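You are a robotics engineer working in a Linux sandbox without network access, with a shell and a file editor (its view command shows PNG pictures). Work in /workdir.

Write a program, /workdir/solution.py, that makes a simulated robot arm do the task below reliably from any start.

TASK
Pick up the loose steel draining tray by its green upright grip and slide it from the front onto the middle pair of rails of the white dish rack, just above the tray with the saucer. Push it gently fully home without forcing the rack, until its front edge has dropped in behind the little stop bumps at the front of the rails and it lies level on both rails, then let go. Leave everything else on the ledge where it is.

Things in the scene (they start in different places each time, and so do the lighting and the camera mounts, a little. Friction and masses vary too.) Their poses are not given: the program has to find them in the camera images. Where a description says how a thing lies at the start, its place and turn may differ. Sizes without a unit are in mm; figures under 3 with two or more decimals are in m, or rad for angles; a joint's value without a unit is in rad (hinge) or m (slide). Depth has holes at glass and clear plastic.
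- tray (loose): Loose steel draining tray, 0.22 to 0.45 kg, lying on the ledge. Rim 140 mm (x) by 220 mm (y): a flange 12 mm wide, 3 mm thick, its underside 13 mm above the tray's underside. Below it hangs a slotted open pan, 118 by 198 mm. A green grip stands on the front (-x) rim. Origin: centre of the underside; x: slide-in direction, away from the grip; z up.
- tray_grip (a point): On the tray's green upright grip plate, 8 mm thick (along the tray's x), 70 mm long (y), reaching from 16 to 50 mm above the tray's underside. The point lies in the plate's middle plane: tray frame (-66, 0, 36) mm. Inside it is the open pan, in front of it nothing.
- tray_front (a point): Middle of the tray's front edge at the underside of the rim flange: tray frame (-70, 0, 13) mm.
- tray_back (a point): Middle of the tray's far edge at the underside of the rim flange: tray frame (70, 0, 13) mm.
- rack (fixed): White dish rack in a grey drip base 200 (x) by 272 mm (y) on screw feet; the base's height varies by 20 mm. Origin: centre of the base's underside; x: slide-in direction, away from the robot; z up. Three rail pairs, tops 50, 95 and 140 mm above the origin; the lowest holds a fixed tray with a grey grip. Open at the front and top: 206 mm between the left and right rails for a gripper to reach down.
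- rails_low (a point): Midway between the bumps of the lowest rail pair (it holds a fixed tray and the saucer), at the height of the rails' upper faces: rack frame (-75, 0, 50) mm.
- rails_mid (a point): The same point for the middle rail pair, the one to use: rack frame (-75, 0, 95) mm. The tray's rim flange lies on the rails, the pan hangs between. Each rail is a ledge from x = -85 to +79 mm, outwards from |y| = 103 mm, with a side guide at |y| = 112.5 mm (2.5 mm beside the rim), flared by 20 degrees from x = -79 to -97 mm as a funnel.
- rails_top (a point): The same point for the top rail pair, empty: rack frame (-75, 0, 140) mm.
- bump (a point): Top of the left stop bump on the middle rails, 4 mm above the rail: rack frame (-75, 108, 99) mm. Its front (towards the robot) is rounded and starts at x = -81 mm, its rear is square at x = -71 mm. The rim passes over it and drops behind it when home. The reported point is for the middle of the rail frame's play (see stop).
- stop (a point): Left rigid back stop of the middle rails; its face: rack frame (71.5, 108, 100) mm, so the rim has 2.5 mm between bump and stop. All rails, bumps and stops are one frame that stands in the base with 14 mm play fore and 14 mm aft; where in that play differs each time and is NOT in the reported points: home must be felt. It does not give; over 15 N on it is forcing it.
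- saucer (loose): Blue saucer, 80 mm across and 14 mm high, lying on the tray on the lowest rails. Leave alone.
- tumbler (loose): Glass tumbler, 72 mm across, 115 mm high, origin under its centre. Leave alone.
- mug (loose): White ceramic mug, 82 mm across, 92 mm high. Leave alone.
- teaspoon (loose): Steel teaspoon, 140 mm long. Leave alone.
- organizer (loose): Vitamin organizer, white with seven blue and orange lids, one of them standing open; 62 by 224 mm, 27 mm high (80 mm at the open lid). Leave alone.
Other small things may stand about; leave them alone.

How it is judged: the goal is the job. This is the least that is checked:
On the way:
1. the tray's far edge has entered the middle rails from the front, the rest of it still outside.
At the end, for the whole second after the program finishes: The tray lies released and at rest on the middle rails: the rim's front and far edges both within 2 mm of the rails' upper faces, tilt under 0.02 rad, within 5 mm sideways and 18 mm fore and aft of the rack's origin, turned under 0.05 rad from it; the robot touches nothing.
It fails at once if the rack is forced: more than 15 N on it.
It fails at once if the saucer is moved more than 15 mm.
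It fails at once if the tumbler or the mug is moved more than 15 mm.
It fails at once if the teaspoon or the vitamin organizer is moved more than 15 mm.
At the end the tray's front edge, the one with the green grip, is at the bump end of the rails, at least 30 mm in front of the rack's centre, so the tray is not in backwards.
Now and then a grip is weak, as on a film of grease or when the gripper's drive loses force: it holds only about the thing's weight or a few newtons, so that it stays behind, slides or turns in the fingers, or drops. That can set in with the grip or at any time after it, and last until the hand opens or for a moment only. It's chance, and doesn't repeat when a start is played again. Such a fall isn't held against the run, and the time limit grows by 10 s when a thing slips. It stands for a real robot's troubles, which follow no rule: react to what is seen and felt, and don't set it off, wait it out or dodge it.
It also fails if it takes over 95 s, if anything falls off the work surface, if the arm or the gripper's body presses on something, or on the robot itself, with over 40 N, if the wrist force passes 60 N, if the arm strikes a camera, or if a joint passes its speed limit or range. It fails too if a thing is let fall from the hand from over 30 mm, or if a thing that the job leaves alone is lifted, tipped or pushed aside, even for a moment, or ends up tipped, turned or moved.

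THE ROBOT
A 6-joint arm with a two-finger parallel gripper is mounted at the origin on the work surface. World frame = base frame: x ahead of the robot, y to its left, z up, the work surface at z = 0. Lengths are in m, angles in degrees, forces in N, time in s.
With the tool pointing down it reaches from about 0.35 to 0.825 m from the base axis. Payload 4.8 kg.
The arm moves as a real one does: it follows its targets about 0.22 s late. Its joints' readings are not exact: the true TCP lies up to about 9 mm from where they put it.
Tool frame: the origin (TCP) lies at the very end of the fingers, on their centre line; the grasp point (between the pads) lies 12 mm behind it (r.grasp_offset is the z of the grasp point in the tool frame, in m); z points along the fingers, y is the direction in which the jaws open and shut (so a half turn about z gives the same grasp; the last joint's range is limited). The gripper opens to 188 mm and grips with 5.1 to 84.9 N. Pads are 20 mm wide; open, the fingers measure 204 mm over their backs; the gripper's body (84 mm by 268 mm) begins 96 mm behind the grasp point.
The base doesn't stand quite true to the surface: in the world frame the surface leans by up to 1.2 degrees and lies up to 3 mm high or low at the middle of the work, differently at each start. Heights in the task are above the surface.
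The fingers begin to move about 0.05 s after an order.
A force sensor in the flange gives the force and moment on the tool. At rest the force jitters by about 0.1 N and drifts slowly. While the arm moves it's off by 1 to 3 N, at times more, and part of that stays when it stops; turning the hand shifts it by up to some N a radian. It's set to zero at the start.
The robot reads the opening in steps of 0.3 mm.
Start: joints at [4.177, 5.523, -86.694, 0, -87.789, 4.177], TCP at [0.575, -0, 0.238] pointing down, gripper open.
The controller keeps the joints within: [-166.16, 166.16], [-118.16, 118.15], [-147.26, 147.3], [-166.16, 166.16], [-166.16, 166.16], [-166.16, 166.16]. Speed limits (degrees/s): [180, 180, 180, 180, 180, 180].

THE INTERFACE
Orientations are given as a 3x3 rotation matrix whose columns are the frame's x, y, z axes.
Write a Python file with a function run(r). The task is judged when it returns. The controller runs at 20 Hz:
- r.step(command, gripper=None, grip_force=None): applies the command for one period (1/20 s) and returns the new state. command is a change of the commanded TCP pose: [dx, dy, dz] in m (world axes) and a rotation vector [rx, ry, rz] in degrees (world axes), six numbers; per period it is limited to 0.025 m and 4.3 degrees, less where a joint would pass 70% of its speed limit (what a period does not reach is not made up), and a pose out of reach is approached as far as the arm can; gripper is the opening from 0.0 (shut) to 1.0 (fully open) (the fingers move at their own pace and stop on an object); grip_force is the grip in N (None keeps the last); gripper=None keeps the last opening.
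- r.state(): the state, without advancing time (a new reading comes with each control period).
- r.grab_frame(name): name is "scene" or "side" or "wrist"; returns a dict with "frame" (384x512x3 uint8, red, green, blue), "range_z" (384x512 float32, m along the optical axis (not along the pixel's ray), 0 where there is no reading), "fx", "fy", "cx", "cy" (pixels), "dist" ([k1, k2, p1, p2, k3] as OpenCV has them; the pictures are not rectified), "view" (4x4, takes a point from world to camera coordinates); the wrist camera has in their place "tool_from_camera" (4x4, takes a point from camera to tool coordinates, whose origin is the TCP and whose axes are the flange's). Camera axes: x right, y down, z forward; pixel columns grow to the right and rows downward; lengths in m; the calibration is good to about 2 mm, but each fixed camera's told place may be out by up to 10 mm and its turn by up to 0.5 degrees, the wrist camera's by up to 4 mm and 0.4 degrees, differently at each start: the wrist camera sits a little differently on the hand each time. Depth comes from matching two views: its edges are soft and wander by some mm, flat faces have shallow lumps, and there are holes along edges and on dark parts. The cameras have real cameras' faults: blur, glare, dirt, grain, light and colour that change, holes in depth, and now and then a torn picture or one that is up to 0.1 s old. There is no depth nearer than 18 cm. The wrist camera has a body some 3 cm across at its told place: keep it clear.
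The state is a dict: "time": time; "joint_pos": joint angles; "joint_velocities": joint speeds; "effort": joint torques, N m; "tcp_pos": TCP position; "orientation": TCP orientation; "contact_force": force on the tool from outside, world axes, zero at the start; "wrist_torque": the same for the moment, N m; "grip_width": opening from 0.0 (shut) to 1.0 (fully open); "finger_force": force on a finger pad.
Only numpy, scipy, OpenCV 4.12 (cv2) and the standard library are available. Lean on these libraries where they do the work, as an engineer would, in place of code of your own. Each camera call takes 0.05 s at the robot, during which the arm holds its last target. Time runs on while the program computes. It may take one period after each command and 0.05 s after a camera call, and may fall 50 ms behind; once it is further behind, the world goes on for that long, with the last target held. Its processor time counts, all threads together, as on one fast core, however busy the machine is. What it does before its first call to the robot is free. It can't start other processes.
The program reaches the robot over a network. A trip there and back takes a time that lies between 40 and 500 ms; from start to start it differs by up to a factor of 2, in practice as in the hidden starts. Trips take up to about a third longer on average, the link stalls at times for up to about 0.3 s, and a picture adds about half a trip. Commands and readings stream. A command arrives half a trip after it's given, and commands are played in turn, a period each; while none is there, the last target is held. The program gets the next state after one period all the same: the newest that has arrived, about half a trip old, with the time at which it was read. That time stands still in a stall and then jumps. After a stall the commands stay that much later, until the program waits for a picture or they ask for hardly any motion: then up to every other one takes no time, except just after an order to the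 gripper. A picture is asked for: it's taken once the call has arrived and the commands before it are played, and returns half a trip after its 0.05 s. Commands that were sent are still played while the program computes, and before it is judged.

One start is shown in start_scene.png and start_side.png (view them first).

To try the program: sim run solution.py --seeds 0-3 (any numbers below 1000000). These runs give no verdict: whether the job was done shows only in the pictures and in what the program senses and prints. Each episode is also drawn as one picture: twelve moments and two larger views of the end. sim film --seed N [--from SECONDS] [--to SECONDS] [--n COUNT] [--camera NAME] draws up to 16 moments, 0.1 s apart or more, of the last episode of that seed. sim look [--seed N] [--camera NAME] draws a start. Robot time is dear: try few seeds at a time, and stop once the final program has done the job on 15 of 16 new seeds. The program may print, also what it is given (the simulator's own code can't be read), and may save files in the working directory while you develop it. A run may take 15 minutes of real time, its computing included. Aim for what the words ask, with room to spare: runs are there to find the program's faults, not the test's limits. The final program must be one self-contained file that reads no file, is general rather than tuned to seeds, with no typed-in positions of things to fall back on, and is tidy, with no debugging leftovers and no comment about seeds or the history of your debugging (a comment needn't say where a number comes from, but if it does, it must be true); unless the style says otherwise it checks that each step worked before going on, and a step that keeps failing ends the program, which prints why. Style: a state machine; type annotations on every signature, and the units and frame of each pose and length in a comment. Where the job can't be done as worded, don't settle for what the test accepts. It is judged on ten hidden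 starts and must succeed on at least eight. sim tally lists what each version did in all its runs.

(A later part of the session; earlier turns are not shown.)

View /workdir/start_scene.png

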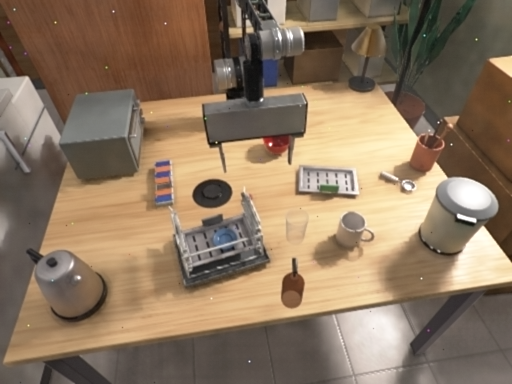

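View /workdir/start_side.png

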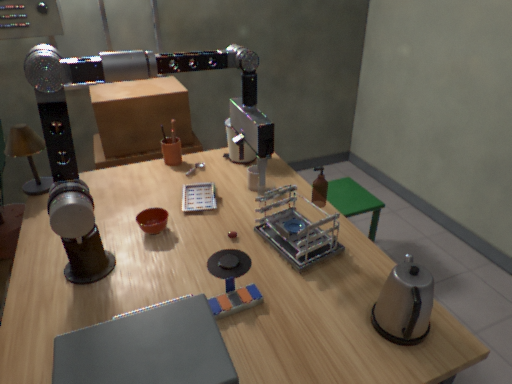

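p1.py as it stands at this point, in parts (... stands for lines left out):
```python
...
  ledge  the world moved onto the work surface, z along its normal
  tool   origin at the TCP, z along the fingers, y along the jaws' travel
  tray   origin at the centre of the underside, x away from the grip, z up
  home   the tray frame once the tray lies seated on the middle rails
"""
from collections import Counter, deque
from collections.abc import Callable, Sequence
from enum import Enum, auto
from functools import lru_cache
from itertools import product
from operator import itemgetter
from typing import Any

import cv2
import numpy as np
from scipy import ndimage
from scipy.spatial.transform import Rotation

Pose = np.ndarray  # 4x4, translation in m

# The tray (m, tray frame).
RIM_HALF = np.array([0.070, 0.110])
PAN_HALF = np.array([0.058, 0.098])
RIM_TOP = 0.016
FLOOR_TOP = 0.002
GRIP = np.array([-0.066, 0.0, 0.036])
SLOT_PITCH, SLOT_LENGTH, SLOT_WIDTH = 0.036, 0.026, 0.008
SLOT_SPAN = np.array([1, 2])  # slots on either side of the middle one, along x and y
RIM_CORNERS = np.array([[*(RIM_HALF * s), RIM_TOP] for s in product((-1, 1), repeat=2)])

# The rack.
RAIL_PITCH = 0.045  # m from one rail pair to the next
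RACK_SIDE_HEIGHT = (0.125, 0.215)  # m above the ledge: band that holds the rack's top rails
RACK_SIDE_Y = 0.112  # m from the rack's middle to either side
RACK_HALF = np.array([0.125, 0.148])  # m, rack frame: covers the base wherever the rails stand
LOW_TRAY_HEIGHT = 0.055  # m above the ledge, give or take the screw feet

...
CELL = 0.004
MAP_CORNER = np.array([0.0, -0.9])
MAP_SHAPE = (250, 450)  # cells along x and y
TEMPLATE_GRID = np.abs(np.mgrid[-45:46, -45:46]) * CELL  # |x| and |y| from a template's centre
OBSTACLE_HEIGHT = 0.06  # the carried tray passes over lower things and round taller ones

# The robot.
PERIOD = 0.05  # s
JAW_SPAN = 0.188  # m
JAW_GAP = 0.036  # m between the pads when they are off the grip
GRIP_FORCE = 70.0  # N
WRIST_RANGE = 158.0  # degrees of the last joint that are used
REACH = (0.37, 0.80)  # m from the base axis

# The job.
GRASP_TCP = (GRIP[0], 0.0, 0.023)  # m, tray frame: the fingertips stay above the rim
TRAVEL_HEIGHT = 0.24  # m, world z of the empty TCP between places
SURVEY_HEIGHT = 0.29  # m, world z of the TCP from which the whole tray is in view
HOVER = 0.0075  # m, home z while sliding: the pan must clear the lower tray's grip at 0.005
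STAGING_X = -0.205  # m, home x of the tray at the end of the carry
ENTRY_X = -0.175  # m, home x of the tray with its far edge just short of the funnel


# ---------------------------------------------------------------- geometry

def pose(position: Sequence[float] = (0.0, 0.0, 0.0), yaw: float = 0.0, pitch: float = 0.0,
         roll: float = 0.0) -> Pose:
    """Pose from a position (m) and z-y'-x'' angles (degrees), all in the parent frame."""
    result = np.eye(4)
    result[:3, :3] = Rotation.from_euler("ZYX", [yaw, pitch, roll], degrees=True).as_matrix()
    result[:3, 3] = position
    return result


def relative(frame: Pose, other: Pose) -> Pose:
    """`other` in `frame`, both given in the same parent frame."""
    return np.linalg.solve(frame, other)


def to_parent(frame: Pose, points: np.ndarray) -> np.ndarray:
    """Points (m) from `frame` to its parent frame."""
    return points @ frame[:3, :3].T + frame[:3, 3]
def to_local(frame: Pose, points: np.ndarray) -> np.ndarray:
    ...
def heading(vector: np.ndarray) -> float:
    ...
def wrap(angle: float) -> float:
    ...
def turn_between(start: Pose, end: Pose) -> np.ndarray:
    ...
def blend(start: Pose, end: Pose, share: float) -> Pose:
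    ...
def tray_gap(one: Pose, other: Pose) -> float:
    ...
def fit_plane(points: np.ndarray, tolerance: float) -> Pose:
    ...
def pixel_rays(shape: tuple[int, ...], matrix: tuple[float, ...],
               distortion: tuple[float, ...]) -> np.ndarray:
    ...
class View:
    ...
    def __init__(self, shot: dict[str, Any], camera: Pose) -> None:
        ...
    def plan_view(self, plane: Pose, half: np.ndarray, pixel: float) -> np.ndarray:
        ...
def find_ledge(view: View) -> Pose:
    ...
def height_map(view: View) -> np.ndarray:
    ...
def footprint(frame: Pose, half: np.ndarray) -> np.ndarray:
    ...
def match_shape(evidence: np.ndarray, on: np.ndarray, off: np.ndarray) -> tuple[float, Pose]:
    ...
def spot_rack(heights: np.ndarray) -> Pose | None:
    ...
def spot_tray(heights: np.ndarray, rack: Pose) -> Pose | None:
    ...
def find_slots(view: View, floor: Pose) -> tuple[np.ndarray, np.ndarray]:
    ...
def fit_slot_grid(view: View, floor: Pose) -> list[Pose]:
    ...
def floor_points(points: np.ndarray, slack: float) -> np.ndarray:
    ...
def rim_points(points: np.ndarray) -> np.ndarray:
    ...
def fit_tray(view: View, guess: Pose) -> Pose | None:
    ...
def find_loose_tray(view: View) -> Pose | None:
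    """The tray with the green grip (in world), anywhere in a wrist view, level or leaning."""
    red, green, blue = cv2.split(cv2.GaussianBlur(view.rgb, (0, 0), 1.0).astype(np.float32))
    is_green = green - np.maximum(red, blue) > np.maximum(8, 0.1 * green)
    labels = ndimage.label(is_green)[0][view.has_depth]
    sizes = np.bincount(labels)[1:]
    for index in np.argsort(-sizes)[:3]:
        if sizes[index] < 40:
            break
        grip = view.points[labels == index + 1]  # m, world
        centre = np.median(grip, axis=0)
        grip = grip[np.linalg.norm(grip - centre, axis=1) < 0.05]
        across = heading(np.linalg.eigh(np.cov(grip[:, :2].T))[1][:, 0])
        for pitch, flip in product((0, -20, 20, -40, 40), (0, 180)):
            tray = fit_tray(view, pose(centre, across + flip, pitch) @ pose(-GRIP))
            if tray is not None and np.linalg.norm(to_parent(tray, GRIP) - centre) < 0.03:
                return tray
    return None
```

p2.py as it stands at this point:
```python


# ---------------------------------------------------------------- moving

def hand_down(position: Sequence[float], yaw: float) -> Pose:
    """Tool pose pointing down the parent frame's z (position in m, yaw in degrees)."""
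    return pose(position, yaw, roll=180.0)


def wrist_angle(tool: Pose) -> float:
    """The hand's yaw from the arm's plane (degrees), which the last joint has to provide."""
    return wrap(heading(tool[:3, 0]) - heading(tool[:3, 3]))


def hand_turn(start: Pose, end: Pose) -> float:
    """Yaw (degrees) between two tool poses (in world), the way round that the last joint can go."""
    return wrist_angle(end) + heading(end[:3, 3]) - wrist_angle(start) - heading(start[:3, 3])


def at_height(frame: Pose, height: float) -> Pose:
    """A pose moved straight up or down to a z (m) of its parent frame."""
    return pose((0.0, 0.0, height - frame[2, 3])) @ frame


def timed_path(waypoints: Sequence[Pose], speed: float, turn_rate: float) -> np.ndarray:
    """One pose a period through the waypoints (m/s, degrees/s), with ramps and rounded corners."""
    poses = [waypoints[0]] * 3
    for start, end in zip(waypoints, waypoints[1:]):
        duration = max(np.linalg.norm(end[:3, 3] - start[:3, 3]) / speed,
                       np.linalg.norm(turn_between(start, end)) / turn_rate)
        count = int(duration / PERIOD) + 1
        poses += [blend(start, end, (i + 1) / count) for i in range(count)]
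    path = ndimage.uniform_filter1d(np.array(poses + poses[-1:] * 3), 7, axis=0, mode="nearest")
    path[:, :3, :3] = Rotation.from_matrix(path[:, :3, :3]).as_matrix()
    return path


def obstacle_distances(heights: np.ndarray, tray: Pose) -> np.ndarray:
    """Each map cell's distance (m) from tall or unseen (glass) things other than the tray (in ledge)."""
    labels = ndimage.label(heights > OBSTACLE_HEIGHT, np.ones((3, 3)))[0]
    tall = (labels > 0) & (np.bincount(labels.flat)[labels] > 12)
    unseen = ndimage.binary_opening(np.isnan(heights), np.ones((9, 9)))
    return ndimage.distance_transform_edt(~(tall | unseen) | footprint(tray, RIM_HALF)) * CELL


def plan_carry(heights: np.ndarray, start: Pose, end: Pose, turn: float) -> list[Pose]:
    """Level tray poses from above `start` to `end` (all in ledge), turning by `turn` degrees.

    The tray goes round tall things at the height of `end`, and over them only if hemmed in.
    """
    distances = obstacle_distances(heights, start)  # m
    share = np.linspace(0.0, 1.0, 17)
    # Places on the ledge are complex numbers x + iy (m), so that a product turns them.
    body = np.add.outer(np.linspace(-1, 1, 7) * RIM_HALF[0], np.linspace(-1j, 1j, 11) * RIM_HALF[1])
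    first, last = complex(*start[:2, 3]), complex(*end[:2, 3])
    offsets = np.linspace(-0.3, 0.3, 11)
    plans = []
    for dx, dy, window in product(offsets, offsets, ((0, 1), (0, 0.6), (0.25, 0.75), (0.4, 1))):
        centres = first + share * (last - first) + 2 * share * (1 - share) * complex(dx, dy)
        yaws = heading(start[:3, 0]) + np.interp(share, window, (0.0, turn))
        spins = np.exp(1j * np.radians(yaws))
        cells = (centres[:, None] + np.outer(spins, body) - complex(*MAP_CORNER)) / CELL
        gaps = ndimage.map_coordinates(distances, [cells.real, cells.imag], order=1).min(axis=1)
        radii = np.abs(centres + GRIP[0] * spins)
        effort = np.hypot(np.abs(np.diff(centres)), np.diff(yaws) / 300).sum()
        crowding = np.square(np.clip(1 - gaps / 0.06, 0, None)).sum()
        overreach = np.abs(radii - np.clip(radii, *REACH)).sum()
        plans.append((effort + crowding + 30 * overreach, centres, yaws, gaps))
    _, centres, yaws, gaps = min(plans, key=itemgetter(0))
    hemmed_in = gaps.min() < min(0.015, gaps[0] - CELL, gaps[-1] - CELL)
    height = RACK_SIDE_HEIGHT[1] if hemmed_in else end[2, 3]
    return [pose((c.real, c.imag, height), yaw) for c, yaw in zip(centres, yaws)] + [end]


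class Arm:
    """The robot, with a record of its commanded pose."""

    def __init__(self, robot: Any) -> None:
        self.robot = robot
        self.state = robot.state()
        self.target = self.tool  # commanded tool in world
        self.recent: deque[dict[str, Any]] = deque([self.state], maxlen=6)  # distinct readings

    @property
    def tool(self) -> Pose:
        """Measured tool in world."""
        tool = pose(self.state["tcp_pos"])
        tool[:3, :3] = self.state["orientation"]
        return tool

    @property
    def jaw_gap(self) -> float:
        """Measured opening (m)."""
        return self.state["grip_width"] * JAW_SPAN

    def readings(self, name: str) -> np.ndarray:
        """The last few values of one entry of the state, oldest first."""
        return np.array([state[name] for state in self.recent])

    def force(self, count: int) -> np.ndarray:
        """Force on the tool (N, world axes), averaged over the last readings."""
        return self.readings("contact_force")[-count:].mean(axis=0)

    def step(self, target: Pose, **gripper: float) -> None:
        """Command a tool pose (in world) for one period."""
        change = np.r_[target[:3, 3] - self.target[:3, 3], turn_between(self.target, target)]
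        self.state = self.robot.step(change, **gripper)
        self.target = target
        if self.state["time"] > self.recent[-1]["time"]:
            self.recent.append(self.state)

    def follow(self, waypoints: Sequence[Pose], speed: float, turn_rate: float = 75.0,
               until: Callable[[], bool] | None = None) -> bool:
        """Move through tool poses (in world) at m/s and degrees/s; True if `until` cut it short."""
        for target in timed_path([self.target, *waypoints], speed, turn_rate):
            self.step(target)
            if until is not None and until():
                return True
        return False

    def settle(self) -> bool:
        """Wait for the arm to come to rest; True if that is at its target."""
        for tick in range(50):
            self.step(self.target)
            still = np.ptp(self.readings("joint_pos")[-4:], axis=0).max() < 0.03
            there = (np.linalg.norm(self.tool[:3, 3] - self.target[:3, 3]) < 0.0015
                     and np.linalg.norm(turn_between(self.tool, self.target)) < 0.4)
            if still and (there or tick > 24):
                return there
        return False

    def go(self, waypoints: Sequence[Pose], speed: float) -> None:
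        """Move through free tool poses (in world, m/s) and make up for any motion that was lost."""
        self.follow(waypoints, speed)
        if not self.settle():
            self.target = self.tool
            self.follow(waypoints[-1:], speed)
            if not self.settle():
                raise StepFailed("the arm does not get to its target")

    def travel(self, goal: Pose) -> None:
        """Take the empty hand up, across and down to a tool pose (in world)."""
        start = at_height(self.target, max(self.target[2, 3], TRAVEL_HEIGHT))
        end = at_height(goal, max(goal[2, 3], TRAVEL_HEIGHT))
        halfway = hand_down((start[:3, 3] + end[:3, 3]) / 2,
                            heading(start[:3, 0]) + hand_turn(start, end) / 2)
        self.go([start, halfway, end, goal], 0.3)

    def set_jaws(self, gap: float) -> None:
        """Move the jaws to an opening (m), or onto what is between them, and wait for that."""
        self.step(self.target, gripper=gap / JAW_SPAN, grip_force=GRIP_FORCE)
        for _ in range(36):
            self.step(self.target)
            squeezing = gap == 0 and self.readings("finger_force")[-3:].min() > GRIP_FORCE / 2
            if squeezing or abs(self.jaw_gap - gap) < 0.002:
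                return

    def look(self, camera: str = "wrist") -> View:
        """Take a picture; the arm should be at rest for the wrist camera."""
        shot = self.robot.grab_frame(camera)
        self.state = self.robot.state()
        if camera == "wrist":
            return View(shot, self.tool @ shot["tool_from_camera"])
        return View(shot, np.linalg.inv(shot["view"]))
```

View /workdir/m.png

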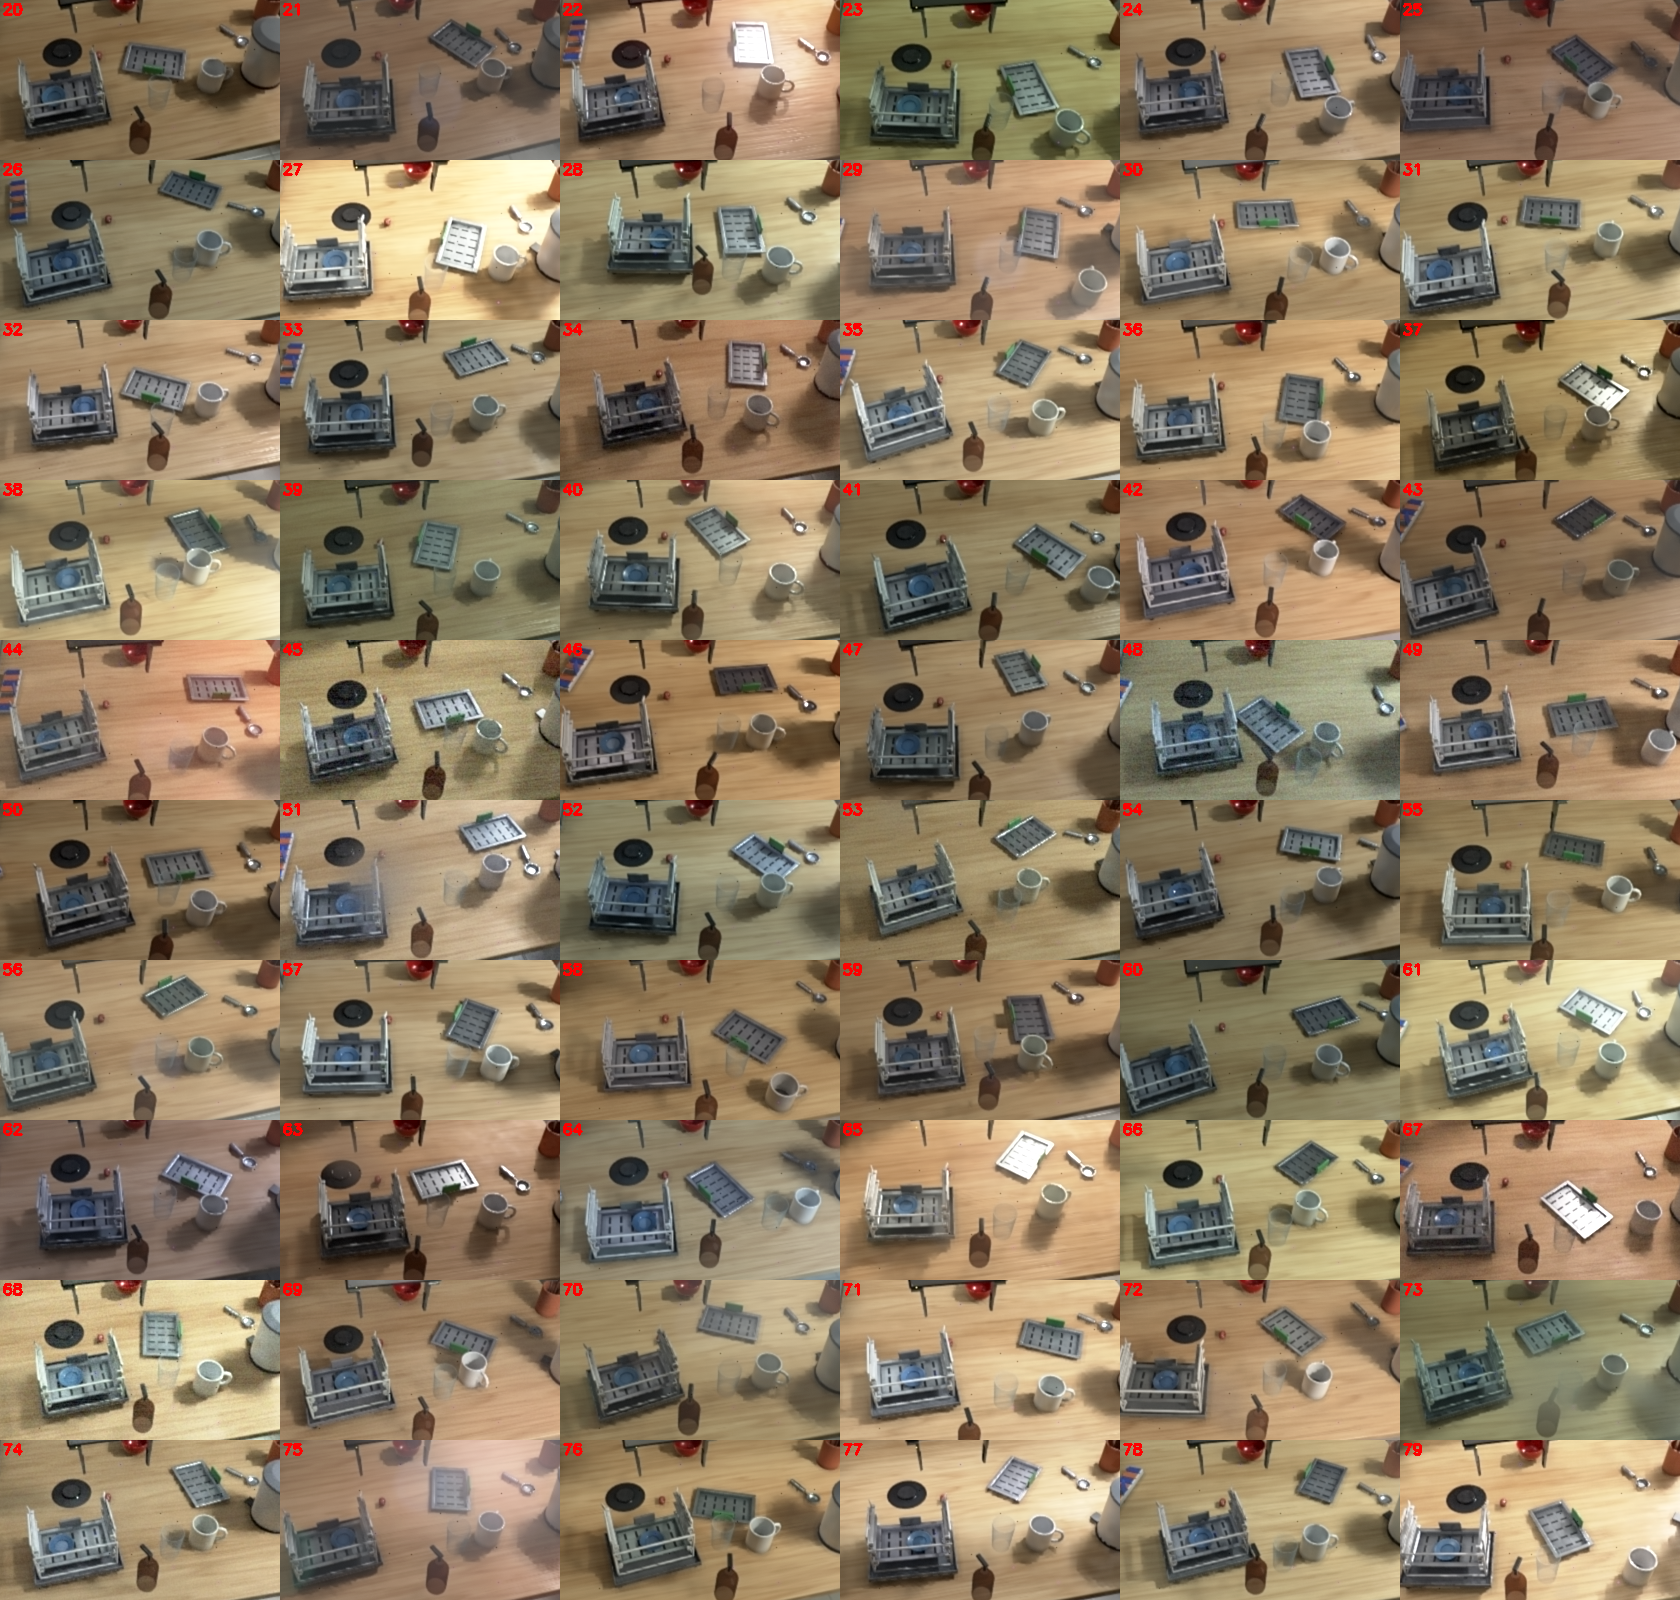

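```bash
cd /workdir; cat > p3.py <<'E'


# ---------------------------------------------------------------- the job

class State(Enum):
    """The steps of the job; each is carried out by the Job method of the same name."""
    SURVEY = auto()
    FIND_TRAY = auto()
    MEASURE_RACK = auto()
    GRASP = auto()
    LIFT = auto()
    CARRY = auto()
    ALIGN = auto()
    SLIDE = auto()
    FEEL_STOP = auto()
    LOWER = auto()
    RELEASE = auto()
    VERIFY = auto()
    SET_DOWN = auto()
    DONE = auto()


# Where each step goes when it fails. A lost grip always leads to SET_DOWN.
AFTER_FAILURE = {
    State.SURVEY: State.SURVEY,
    State.FIND_TRAY: State.SURVEY,
    State.MEASURE_RACK: State.SURVEY,
    State.GRASP: State.SET_DOWN,
    State.LIFT: State.SET_DOWN,
    State.CARRY: State.SET_DOWN,
    State.ALIGN: State.SET_DOWN,
    State.SLIDE: State.ALIGN,
    State.FEEL_STOP: State.ALIGN,
    State.LOWER: State.ALIGN,
    State.RELEASE: State.RELEASE,
    State.VERIFY: State.FIND_TRAY,
    State.SET_DOWN: State.SET_DOWN,
}


class Job:
    """What is known about the scene, and one method for each state."""

    def __init__(self, robot: Any) -> None:
        self.arm = Arm(robot)
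        self.failures: Counter[State] = Counter()
        self.heights = np.full(MAP_SHAPE, np.nan)  # m above the ledge, without the loose tray
        self.ledge = np.eye(4)  # ledge in world
        self.tray = np.eye(4)  # loose tray in world, as last seen
        self.home = np.eye(4)  # home in world
        self.hand_yaw = 90.0  # degrees, tool about the tray's z: which of the two grasps is used
        self.measured_yaw: float | None = None  # hand_yaw with which home was measured
        self.hand = np.eye(4)  # tool in tray, as last seen
        self.first_hand = np.eye(4)  # tool in tray, as seen when the jaws had closed
        self.holding = False
        self.route: list[Pose] = []  # tray in ledge, along the carry

    # ---- helpers

    def grasp_pose(self) -> Pose:
        """Intended tool in tray."""
        return hand_down(GRASP_TCP, self.hand_yaw)

    def tool_for(self, x: float, z: float) -> Pose:
        """Tool in world that puts the held tray, square and level, at x and z (m) of home."""
        return self.home @ pose((x, 0.0, z)) @ self.hand

    def held_tray(self) -> Pose:
        """Tray in world, going by the joints and the last seen grip."""
        return self.arm.tool @ np.linalg.inv(self.hand)

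    def from_home(self, tray: Pose) -> np.ndarray:
        """Origin (m, home frame) of a tray pose in world."""
        return to_local(self.home, tray[:3, 3])

    def is_on_rails(self, tray: Pose) -> bool:
        """Whether a tray (in world) is between the middle guides, wholly or in part."""
        x, y, z = self.from_home(tray)
        return x > ENTRY_X + 0.02 and abs(y) < 0.012 and abs(z) < 0.022

    def is_seated(self, tray: Pose) -> bool:
        """Whether a tray (in world) lies level on the middle rails, behind the bumps."""
        offsets = to_parent(relative(self.home, tray), RIM_CORNERS) - RIM_CORNERS  # m, home
        return bool((np.abs(offsets) < (0.004, 0.005, 0.0018)).all())

    def measure(self, guess: Pose, name: str) -> Pose:
        """A resting tray (in world) near a guess, from two wrist pictures that agree."""
        fits: list[Pose] = []
        for _ in range(5):
            fit = fit_tray(self.arm.look(), guess)
            if fit is None:
                continue
            for other in fits:
                if tray_gap(fit, other) < 0.0008:
                    return blend(fit, other, 0.5)
            fits.append(fit)
        raise StepFailed(f"no clear sight of {name}")

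    def see_tray(self, guess: Pose) -> bool:
        """Update the loose tray's pose from a guess (in world); False if it is not there."""
        for _ in range(3):
            view = self.arm.look()
            tray = fit_tray(view, guess)
            if tray is None:
                tray = find_loose_tray(view)
            if tray is not None:
                self.tray = tray
                return True
        return False

    def feel_grip(self) -> None:
        """Raise unless the jaws are pressing flat on the grip."""
        if abs(self.arm.jaw_gap - GRIP_THICKNESS) > 0.002:
            raise GripLost(f"the jaws stand {1000 * self.arm.jaw_gap:.1f} mm apart")
        if not self.arm.is_squeezing():
            raise GripLost("the jaws have lost their force")

    def check_grip(self) -> None:
        """Measure the tray in the hand; raise if two pictures show that it has slipped."""
        for _ in range(2):
            self.feel_grip()
            if not self.see_tray(self.held_tray()):
                raise GripLost("the tray is not to be seen in the hand")
            self.hand = relative(self.tray, self.arm.tool)
            slip = tray_gap(np.linalg.inv(self.hand), np.linalg.inv(self.first_hand))  # m
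            if slip < 0.002:
                return
        raise GripLost(f"the tray has slipped {1000 * slip:.1f} mm in the hand")

    def feeler(self, limit: float, direction: Sequence[float] | None = None) -> Callable[[], bool]:
        """A test for the force having grown by `limit` (N), along a direction of home or any."""
        rest = self.arm.force(6)

        def touched() -> bool:
            force = (self.arm.force(3) - rest) @ self.home[:3, :3]  # N, home axes
            return (np.linalg.norm(force) if direction is None else force @ direction) > limit
        return touched

    def move_gently(self, waypoints: Sequence[Pose], speed: float, limit: float) -> None:
        """Move through tool poses (in world, m/s); raise if that takes over `limit` (N)."""
        if self.arm.probe(waypoints, speed, self.feeler(limit)):
            raise StepFailed("something is in the way")

    def touch_down(self, x: float) -> bool:
        """Lower the held tray at an x (m) of home; True once the rack takes its weight."""
        carried = self.feeler(1.2, (0, 0, 1))
        self.arm.follow([self.tool_for(x, 0.0012)], 0.0018, until=carried)
        return self.arm.probe([self.tool_for(x, -0.003)], 0.001, carried)

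    def put_on_ledge(self) -> None:
        """Bring a badly held tray down on the nearest clear spot of its route."""
        def unfitness(place: Pose) -> float:
            clutter = (self.heights[footprint(place, RIM_HALF + 0.01)] > 0.012).sum() > 6
            return float(clutter + np.linalg.norm(place[:2, 3] - here[:2, 3]))

        here = relative(self.ledge, self.arm.tool @ np.linalg.inv(self.first_hand))  # tray in ledge
        if self.route:
            now = int(np.argmin([tray_gap(here, place) for place in self.route]))
            spot = int(np.argmin([unfitness(place) for place in self.route[:now + 1]]))
            if unfitness(self.route[spot]) >= 1:
                spot = 0
            way_back = self.route[spot:now + 1][::-1]
            self.arm.go([self.ledge @ place @ self.first_hand for place in way_back], CARRY_SPEED)
        # A tray that hangs askew comes level as its low edge meets the ledge.
        if self.arm.jaw_gap > GRIP_THICKNESS / 2:
            seen = self.see_tray(self.held_tray())
            tray = relative(self.ledge, self.tray if seen else self.held_tray())  # in ledge
            corners = to_parent(tray, PAN_CORNERS)  # m, ledge; the grip's side first
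            drop = corners[:4 if self.arm.is_squeezing() else 2, 2].min() - 0.003  # m
            if drop > 0:
                self.arm.probe([pose((0, 0, -drop)) @ self.arm.target], 0.08, self.feeler(12.0))

    # ---- states

    def survey(self) -> State:
        """Find rack and tray roughly with a fixed camera."""
        self.arm.step(self.arm.target, gripper=JAW_GAP / JAW_SPAN)
        for camera in ("scene", "side"):
            heights = height_map(self.arm.look(camera))
            rack = spot_rack(heights)
            tray = None if rack is None else spot_tray(heights, rack)
            if tray is not None:
                heights[footprint(tray, RIM_HALF + 0.01)] = 0.0
                self.heights, self.tray, self.measured_yaw = heights, tray, None
                self.home = rack @ pose((0.0, 0.0, LOW_TRAY_HEIGHT + RAIL_PITCH))
                return State.FIND_TRAY
        raise StepFailed("the fixed cameras do not show both rack and tray")

    def find_tray(self) -> State:
        """Look down on the tray, tell its front from its back and choose the grasp."""
        centre = self.tray[:3, 3]  # m, world
        wrist = np.clip(wrap(heading(self.arm.target[:3, 0]) - heading(centre)), -110, 110)
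        for swing in (0, 40, -40):  # degrees: another angle shifts glare and the fingers' shadow
            above = hand_down((*centre[:2], SURVEY_HEIGHT), heading(centre) + wrist + swing)
            self.arm.travel(above @ pose((-0.06, 0.0, 0.0)))
            view = self.arm.look()
            tray = find_loose_tray(view)
            if tray is not None:
                break
        else:
            raise StepFailed("the wrist camera does not show the tray with the green grip")
        self.tray, self.ledge = tray, find_ledge(view)
        if self.is_seated(tray):
            return State.DONE
        if tray[2, 2] < np.cos(np.radians(MAX_LEAN)):
            raise StepFailed("the tray leans too steeply to be gripped")
        close_up = height_map(view)
        self.heights = np.where(np.isnan(close_up), self.heights, close_up)
        self.heights[footprint(relative(self.ledge, tray), RIM_HALF + 0.008)] = 0.0

        def awkwardness(yaw: float) -> tuple[bool, bool, float]:
            grasp = hand_down(GRASP_TCP, yaw)  # tool in tray
            return (abs(wrist_angle(tray @ grasp)) > WRIST_RANGE, yaw != self.measured_yaw,
                    abs(hand_turn(tray @ grasp, self.home @ grasp)) - np.sign(yaw))

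        self.hand_yaw = min((90.0, -90.0), key=awkwardness)
        return State.GRASP if self.hand_yaw == self.measured_yaw else State.MEASURE_RACK

    def measure_rack(self) -> State:
        """Measure home with the arm posed as for sliding, so that calibration errors cancel."""
        self.arm.travel(self.home @ pose((-0.07, 0.0, 0.04)) @ self.grasp_pose())
        low_tray = self.measure(self.home @ pose((0.0, 0.0, -RAIL_PITCH)), "the rack's fixed tray")
        self.home = low_tray @ pose((0.0, 0.0, RAIL_PITCH))
        self.measured_yaw = self.hand_yaw
        return State.GRASP

    def grasp(self) -> State:
        """Measure the tray from just above its grip, go down and close the jaws."""
        self.arm.travel(self.tray @ pose((0.0, 0.0, APPROACH)) @ self.grasp_pose())
        expected = self.tray
        if not self.see_tray(expected) or tray_gap(expected, self.tray) > 0.02:
            raise StepFailed("the tray is not where it was")
        self.move_gently([self.tray @ self.grasp_pose()], 0.07, 8.0)
        self.arm.set_jaws(0.0)
        self.feel_grip()
        if not self.see_tray(self.tray):
            raise StepFailed("the tray is not to be seen in the hand")
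        self.hand = self.first_hand = relative(self.tray, self.arm.tool)
        self.holding, self.route = True, []
        return State.LIFT

    def lift(self) -> State:
        """Raise the tray a little and see that it comes along."""
        if self.is_on_rails(self.tray):
            x = min(self.from_home(self.tray)[0], 0.0)  # m, home
            hovering = self.home @ pose((x, 0.0, HOVER))  # tray in world
            path = [blend(self.tray, hovering, share) @ self.hand for share in (0.3, 0.6, 1.0)]
            self.move_gently(path, 0.015, 9.0)
            return State.ALIGN
        raised = pose((0.0, 0.0, 0.02)) @ self.arm.target  # tool in world
        corners = to_parent(relative(self.home, self.tray), RIM_CORNERS)  # m, home
        overlap = corners[:, 0].max() + RACK_HALF[0]  # m by which the tray reaches into the rack
        if overlap > 0 and abs(corners[:, 1].mean()) < RACK_HALF[1]:
            raised = pose(-overlap * self.home[:3, 0]) @ raised
        self.move_gently([raised], 0.05, 12.0)
        self.check_grip()
        return State.CARRY

    def carry(self) -> State:
        """Take the tray round the other things to the front of the middle rails."""
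        staging = relative(self.ledge, self.home @ pose((STAGING_X, 0.0, HOVER)))  # tray in ledge
        entry = self.tool_for(ENTRY_X, HOVER)
        self.route = plan_carry(self.heights, relative(self.ledge, self.tray), staging,
                                hand_turn(self.arm.target, entry))
        path = [self.ledge @ place @ self.hand for place in self.route]
        self.arm.follow([*path, entry], CARRY_SPEED, until=self.feel_grip)
        self.arm.arrive(CARRY_SPEED)
        return State.ALIGN

    def align(self) -> State:
        """Line the tray up with the rails; one that is already inside is drawn back a little."""
        x = max(ENTRY_X, self.from_home(self.held_tray())[0] - 0.01)  # m, home
        for _ in range(4):
            self.check_grip()
            if tray_gap(self.tray, self.home @ pose((x, 0.0, HOVER))) < 0.0012:
                return State.SLIDE
            self.arm.go([self.tool_for(x, HOVER)], 0.02)
        raise StepFailed("the tray does not line up with the rails")

    def slide(self) -> State:
        """Slide the tray in between the guides until it is just short of home.

        A grip that weakens on the way can still push, and further in the rack carries the tray,
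        so only resistance or empty jaws stop this move.
        """
        resisted, jammed = self.feeler(4.0, (-1, 0, 0)), self.feeler(8.0)
        stopped = self.arm.probe([self.tool_for(CREEP_X, HOVER)], 0.04, lambda: (
            resisted() or jammed() or self.arm.jaw_gap < GRIP_THICKNESS / 2))
        self.check_grip()
        if stopped:
            raise StepFailed("the tray meets resistance on its way in")
        return State.FEEL_STOP

    def feel_stop(self) -> State:
        """Creep on until the back stop is felt."""
        if not self.arm.probe([self.tool_for(0.008, HOVER)], 0.0015, self.feeler(2.0, (-1, 0, 0))):
            raise StepFailed("the back stop is not felt")
        if self.from_home(self.held_tray())[0] < CREEP_X + 0.001:
            raise StepFailed("the tray sticks short of home")
        return State.LOWER

    def lower(self) -> State:
        """Ease off the stop and let the front edge down behind the bumps."""
        x = self.from_home(self.held_tray())[0] - 0.0008  # m, home
        self.arm.go([self.tool_for(x, HOVER)], 0.005)
        self.arm.wait(0.5)
        if not self.touch_down(x) or self.from_home(self.held_tray())[2] > 0.0025:
            self.check_grip()
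            self.arm.go([self.tool_for(x, HOVER)], 0.01)
            raise StepFailed("the front edge has not dropped behind the bumps")
        return State.RELEASE

    def release(self) -> State:
        """Open the jaws and draw them off the grip."""
        self.arm.set_jaws(JAW_GAP)
        if self.arm.jaw_gap < JAW_GAP - 0.005:
            raise StepFailed("the jaws do not open")
        self.holding = False
        self.arm.go([self.arm.target @ pose((0.0, 0.0, -APPROACH))], 0.1)
        return State.VERIFY

    def verify(self) -> State:
        """See that the released tray lies home."""
        self.tray = self.measure(self.home, "the tray in the rack")
        if not self.is_seated(self.tray):
            raise StepFailed("the tray does not lie level behind the bumps")
        return State.DONE

    def set_down(self) -> State:
        """Rest a badly held tray on the rack or the ledge and let go, to grip it afresh."""
        self.arm.settle()
        if self.holding and self.arm.jaw_gap > GRIP_THICKNESS / 2:
            tray = self.arm.tool @ np.linalg.inv(self.first_hand)  # in world, had it not slipped
            if not self.is_on_rails(tray):
                self.put_on_ledge()
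            elif self.from_home(tray)[0] < BALANCE_X:
                self.arm.go([self.home @ pose((STAGING_X, 0.0, HOVER)) @ self.first_hand], 0.05)
                self.put_on_ledge()
        if self.holding:
            self.tray = self.held_tray()
        self.release()
        return State.FIND_TRAY


def run(r: Any) -> None:
    """Step through the states until the tray is home or a step keeps failing."""
    cv2.setNumThreads(1)
    job, state = Job(r), State.SURVEY
    while state is not State.DONE:
        try:
            state = getattr(job, state.name.lower())()
        except StepFailed as failure:
            job.failures[state] += 1
            print(f"{state.name} failed at {job.arm.state['time']:.1f} s: {failure}")
            if job.failures[state] >= MAX_FAILURES:
                print(f"Giving up: {state.name} has failed {MAX_FAILURES} times.")
                if job.holding:
                    with suppress(StepFailed):
                        job.set_down()
                return
            state = State.SET_DOWN if isinstance(failure, GripLost) else AFTER_FAILURE[state]
    print("The tray lies home on the middle rails.")
E
python3 - <<'E'
s=open('p1.py').read()+open('p2.py').read()+open('p3.py').read()
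def rep(a,b):
    global s
    assert s.count(a)==1,a
    s=s.replace(a,b)
rep('from enum import','from contextlib import suppress\nfrom enum import')
rep('SLOT_PITCH, SLOT_LENGTH','GRIP_THICKNESS = 0.008\nSLOT_PITCH, SLOT_LENGTH')
rep('''repeat=2)])
''','''repeat=2)])
PAN_CORNERS = np.array([[*(PAN_HALF * s), 0.0] for s in product((-1, 1), repeat=2)])
''')
rep('0.0, 0.023)','0.0, 0.024)')
rep('''just short of the funnel
''','''just short of the funnel
BALANCE_X = -0.055  # m, home x beyond which the rack carries the tray unaided
CREEP_X = -0.003  # m, home x from which the back stop is felt for
APPROACH = 0.05  # m along the fingers, onto and off the grip
CARRY_SPEED = 0.2  # m/s
MAX_LEAN = 38.0  # degrees: any steeper, and the gripper's body would meet the ledge
MAX_FAILURES = 3  # of any one step


class StepFailed(Exception):
    """A step did not have the result it was meant to have."""


class GripLost(StepFailed):
    """The tray is no longer held firmly."""
''')
rep('''    red, green, blue = cv2.split(cv2.GaussianBlur(view.rgb, (0, 0), 1.0).astype(np.float32))
    is_green = green - np.maximum(red, blue) > np.maximum(8, 0.1 * green)
''','''    red, green, blue = cv2.split(np.log(cv2.GaussianBlur(view.rgb, (0, 0), 1.0) + 10.0))
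    greenness = green - (red + blue) / 2
    is_green = greenness > np.median(greenness) + 0.1  # the median takes out a colour cast
''')
a=s.index('    def follow('); b=s.index('    def travel(')
s=s[:a]+'''    def wait(self, duration: float) -> None:
        """Hold the target for a time (s)."""
        for _ in range(round(duration / PERIOD)):
            self.step(self.target)

    def follow(self, waypoints: Sequence[Pose], speed: float, until: Alarm = lambda: False) -> bool:
        """Command a way through tool poses (in world) at m/s; True if `until` cut it short."""
        for target in timed_path([self.target, *waypoints], speed):
            if until():
                return True
            self.step(target)
        return False

    def is_there(self) -> bool:
        """Whether the measured pose is the commanded one."""
        return bool(np.linalg.norm(self.tool[:3, 3] - self.target[:3, 3]) < 0.001
                    and np.linalg.norm(turn_between(self.tool, self.target)) < 0.3)

    def settle(self, until: Alarm = lambda: False) -> bool:
        """Wait for the arm to catch up and come to rest; True if `until` cut that short."""
        for tick in range(50):
            if until():
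                return True
            self.step(self.target)
            still = np.ptp(self.readings("joint_pos")[-4:], axis=0).max() < 0.04  # degrees
            if still and (self.is_there() or tick * PERIOD > LONGEST_LAG):
                break
        return False

    def arrive(self, speed: float) -> None:
        """Come to rest at the target, making up (at m/s) for any motion that was lost."""
        self.settle()
        if not self.is_there():
            goal, self.target = self.target, self.tool
            self.follow([goal], speed)
            self.settle()
            if np.linalg.norm(self.tool[:3, 3] - goal[:3, 3]) > 0.005:
                raise StepFailed("the arm does not get to its target")

    def go(self, waypoints: Sequence[Pose], speed: float) -> None:
        """Move through free tool poses (in world) at m/s and stop at the last."""
        self.follow(waypoints, speed)
        self.arrive(speed)

    def probe(self, waypoints: Sequence[Pose], speed: float, until: Alarm) -> bool:
        """Move through tool poses (in world) at m/s; True if `until` stopped the arm on the way."""
        stopped = self.follow(waypoints, speed, until) or self.settle(until)
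        if stopped:  # the target has run on ahead of the arm: take it back
            ahead, contact = self.target, self.tool
            count = int(np.linalg.norm(ahead[:3, 3] - contact[:3, 3]) / 0.015) + 1
            for i in range(count):
                self.step(blend(ahead, contact, (i + 1) / count))
            self.settle()
        return stopped

'''+s[b:]
rep('def timed_path(waypoints: Sequence[Pose], speed: float, turn_rate: float)','def timed_path(waypoints: Sequence[Pose], speed: float)')
rep('waypoints (m/s, degrees/s), with','waypoints (in world, at m/s), with')
rep('/ turn_rate)','/ TURN_RATE)')
rep('JAW_SPAN = 0.188','LONGEST_LAG = 1.1  # s from a command until the readings show it\nTURN_RATE = 75.0  # degrees/s\nJAW_SPAN = 0.188')
rep('translation in m\n','translation in m\nAlarm = Callable[[], bool | None]  # asked every period; ends a move by returning True or raising\n')
rep('''            squeezing = gap == 0 and self.readings("finger_force")[-3:].min() > GRIP_FORCE / 2
            if squeezing or abs''','''            gripping = gap == 0 and self.readings("finger_force")[-3:].min() > GRIP_FORCE / 2
            if gripping or abs''')
rep('''    def step(self, target''','''    def is_squeezing(self) -> bool:
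        """Whether the pads press on something with most of the ordered force."""
        return bool(self.readings("finger_force")[-2:].max() > GRIP_FORCE / 2)

    def step(self, target''')
rep('''def obstacle_distances(heights: np.ndarray, tray: Pose) -> np.ndarray:
    """Each map cell's distance (m) from tall or unseen (glass) things other than the tray (in ledge)."""''','''def obstacle_distances(heights: np.ndarray) -> np.ndarray:
    """Each map cell's distance (m) from tall things and from unseen patches, such as glass."""''')
rep('~(tall | unseen) | footprint(tray, RIM_HALF))','~(tall | unseen))')
rep('obstacle_distances(heights, start)','obstacle_distances(heights)')
open('solution.py','w').write(s)
E
cat >> rec.py <<'E'
_J=[]
def _wrap(n):
    f=getattr(Job,n)
    def g(j):
        _J[:]=[j,n,j.arm.state['time']]; R=j.arm.robot; i=len(R.steps); f0=j.arm.force(4)
        try: return f(j)
        finally:
            F=np.array([s['contact_force']-f0 for _,_,s in R.steps[i:]]+[np.zeros(3)])@j.home[:3,:3]
            e=''
            if n in('find_tray',): e='tray %s yaw %d'%(sh(j.tray),j.hand_yaw)
            if n=='measure_rack': e='home %s'%sh(j.home)
            if n in('grasp','lift','align','slide'): e='inhand %s'%sh(j.grasp_pose()@np.linalg.inv(j.hand))
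            if n in('align','slide','feel_stop','lower'): e+=' at %s F %s'%(sh(relative(j.home,j.held_tray())),F[np.linalg.norm(F,axis=1).argmax()])
            if n=='carry': e='z %.3f'%j.route[0][2,3]; R.notes.append((j.heights.copy(),j.route))
            if n=='verify': e='final %s'%sh(relative(j.home,j.tray))
            if e or n=='set_down': print('%5.1f %s %s'%(j.arm.state['time'],n,' '.join(e.split())))
    setattr(Job,n,g)
for _s in State:
    if _s is not State.DONE: _wrap(_s.name.lower())
E
cat solution.py rec.py > dev.py; sim run dev.py --seeds 0-1; sim run dev.py --seeds 48; sim run dev.py --seeds 76
```

```text
seed 0: ran (46.79 s, 0.75 s of it while the program computed)
  peaks (forces smoothed over 0.04 s; joint_speed as a share of its limit): {'wrist_N': 6.26, 'joint_speed': 0.47}
  printed:
      5.1 find_tray tray [551.73 246.44 1.25 -28.06 0.95 0.48] yaw 90
     10.0 measure_rack home [ 706.94 -200.17 85.22 -10.38 1.12 0.64]
     17.4 grasp inhand [1.54 0.11 0.15 0.18 0.01 0.06]
     19.4 lift inhand [ 1.17 0.11 -0.54 0.19 0.56 -0. ]
     24.5 carry z 0.101
     25.0 align inhand [ 1.27 0.19 -0.5 0.22 0.56 0.08] at [-174.96 0.15 7.52 0.05 0. 0.07] F [0. 0. 0.]
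     31.1 slide inhand [ 1.22 0.24 -0.6 0.17 0.61 0.04] at [-3.07 0.05 7.41 -0.03 0.04 -0.05] F [-0.79 1.04 -0.99]
     35.3 feel_stop at [ 1.33 0.12 7.07 0.01 0.13 -0.01] F [-3.43 0.14 0.94]
     42.0 lower at [ 0.58 -0.02 0.75 0. -0.04 0.01] F [ 3.44 -0.4 -0.34]
     45.3 verify final [ 0.37 -0.14 0.74 -0.05 -0.09 0.03]
    The tray lies home on the middle rails.
    data/run_902379_785.pkl
seed 1: ran (46.05 s, 0.78 s of it while the program computed)
  peaks (forces smoothed over 0.04 s; joint_speed as a share of its limit): {'wrist_N': 5.76, 'joint_speed': 0.44}
  printed:
      5.1 find_tray tray [506.36 223.93 -3.48 110.03 -0.41 1.51] yaw -90
      9.1 measure_rack home [687.12 -98.81 86.81 11.09 1.26 0.49]
     16.4 grasp inhand [ 2.19 0.1 -0.1 0.11 0. -0. ]
     18.5 lift inhand [ 2.16 0.12 -0.16 0.14 0.1 0.01]
     23.6 carry z 0.101
     24.1 align inhand [ 1.85 0.01 -0.15 0.15 0.11 -0.02] at [-175.3 0.14 7.58 0.04 0.01 -0.04] F [0. 0. 0.]
     30.0 slide inhand [ 1.79 0.01 -0.26 0.15 0.08 -0.02] at [-3.06 0.19 7.5 0.01 -0.03 0. ] F [ 0.39 0.37 -0.98]
     33.8 feel_stop at [ 0.82 0.09 7.27 0.03 0.09 -0.02] F [-3.11 -0.23 0.61]
     41.3 lower at [ 0.15 -0.02 -0.13 0.01 -0.03 -0.02] F [2.33 0.72 3.51]
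     44.5 verify final [ 0.58 0.1 -0.08 -0.04 0.02 0.01]
    The tray lies home on the middle rails.
    data/run_633072_773.pkl
seed 0 drawn, picture: /workdir/pics/film_15_0.png
seed 1 drawn, picture: /workdir/pics/film_15_1.png
2 run
seed 48: ran (48.46 s, 0.71 s of it while the program computed)
  peaks (forces smoothed over 0.04 s; joint_speed as a share of its limit): {'wrist_N': 5.96, 'joint_speed': 0.52}
  printed:
      5.1 find_tray tray [619.07 103.36 -10.26 -56.57 -0.37 -0.62] yaw 90
      9.2 measure_rack home [ 684.32 -144.29 93.1 5.08 0.74 -0.17]
     18.1 grasp inhand [-1.8 -1.07 0.28 0.09 0. -0.06]
     20.5 lift inhand [-1.93 -1.01 -0.04 -0.01 0.31 -0.05]
     26.8 carry z 0.109
     27.2 align inhand [-1.92 -1.03 0.03 0.02 0.31 -0.01] at [-174.83 0.16 7.57 0.03 -0.01 0.06] F [0. 0. 0.]
     33.0 slide inhand [-1.94 -1.02 -0.09 0.04 0.27 -0. ] at [-2.98 0.03 7.37 0.03 -0.04 -0.01] F [0.7 0.12 0.98]
     37.0 feel_stop at [ 1.06 -0.12 7.05 0.03 0.09 0.01] F [-3.31 -0.22 0.1 ]
     43.9 lower at [ 0.44 -0.2 0.18 0.02 -0.02 -0.04] F [ 3.82 -0.12 -0.29]
     47.0 verify final [ 0.57 0.31 0.17 0.01 -0.06 -0. ]
    The tray lies home on the middle rails.
    data/run_966347_834.pkl
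seed 48 drawn, picture: /workdir/pics/film_16_48.png
1 run
seed 76: ran (54.33 s, 0.73 s of it while the program computed)
  peaks (forces smoothed over 0.04 s; joint_speed as a share of its limit): {'wrist_N': 6.32, 'joint_speed': 0.36}
  printed:
      5.5 find_tray tray [557.63 193.26 -4.12 158.24 -0.16 0.5 ] yaw -90
      9.9 measure_rack home [695.61 -94.83 103.43 5.57 0.03 0.09]
     18.4 grasp inhand [ 1.61 0.07 0.34 0.01 -0.03 -0.06]
     20.6 lift inhand [ 1.5 0.09 0.07 -0.03 0.13 -0.03]
     26.3 carry z 0.112
     26.9 align inhand [ 1.25 -0.1 0.14 -0.01 0.18 -0.05] at [-175.28 0.12 7.27 0.04 0.06 0.01] F [0. 0. 0.]
     33.1 slide inhand [ 1.25 -0.14 0.04 -0.04 0.17 -0.01] at [-3.02 0.3 7.13 -0.01 -0. 0.08] F [-0.9 -0.89 0.27]
     37.2 feel_stop at [0.88 0.24 6.72 0.07 0.14 0.06] F [-4.05 -0.15 0.57]
     47.4 lower at [-0.75 -0.19 0.18 -0.06 -0.2 -0.04] F [ 4.55 -0.24 -0.38]
     52.8 verify final [-0.63 -0.03 0.05 -0.02 -0.08 -0.01]
    The tray lies home on the middle rails.
    data/run_381264_909.pkl
seed 76 drawn, picture: /workdir/pics/film_17_76.png
1 run
```

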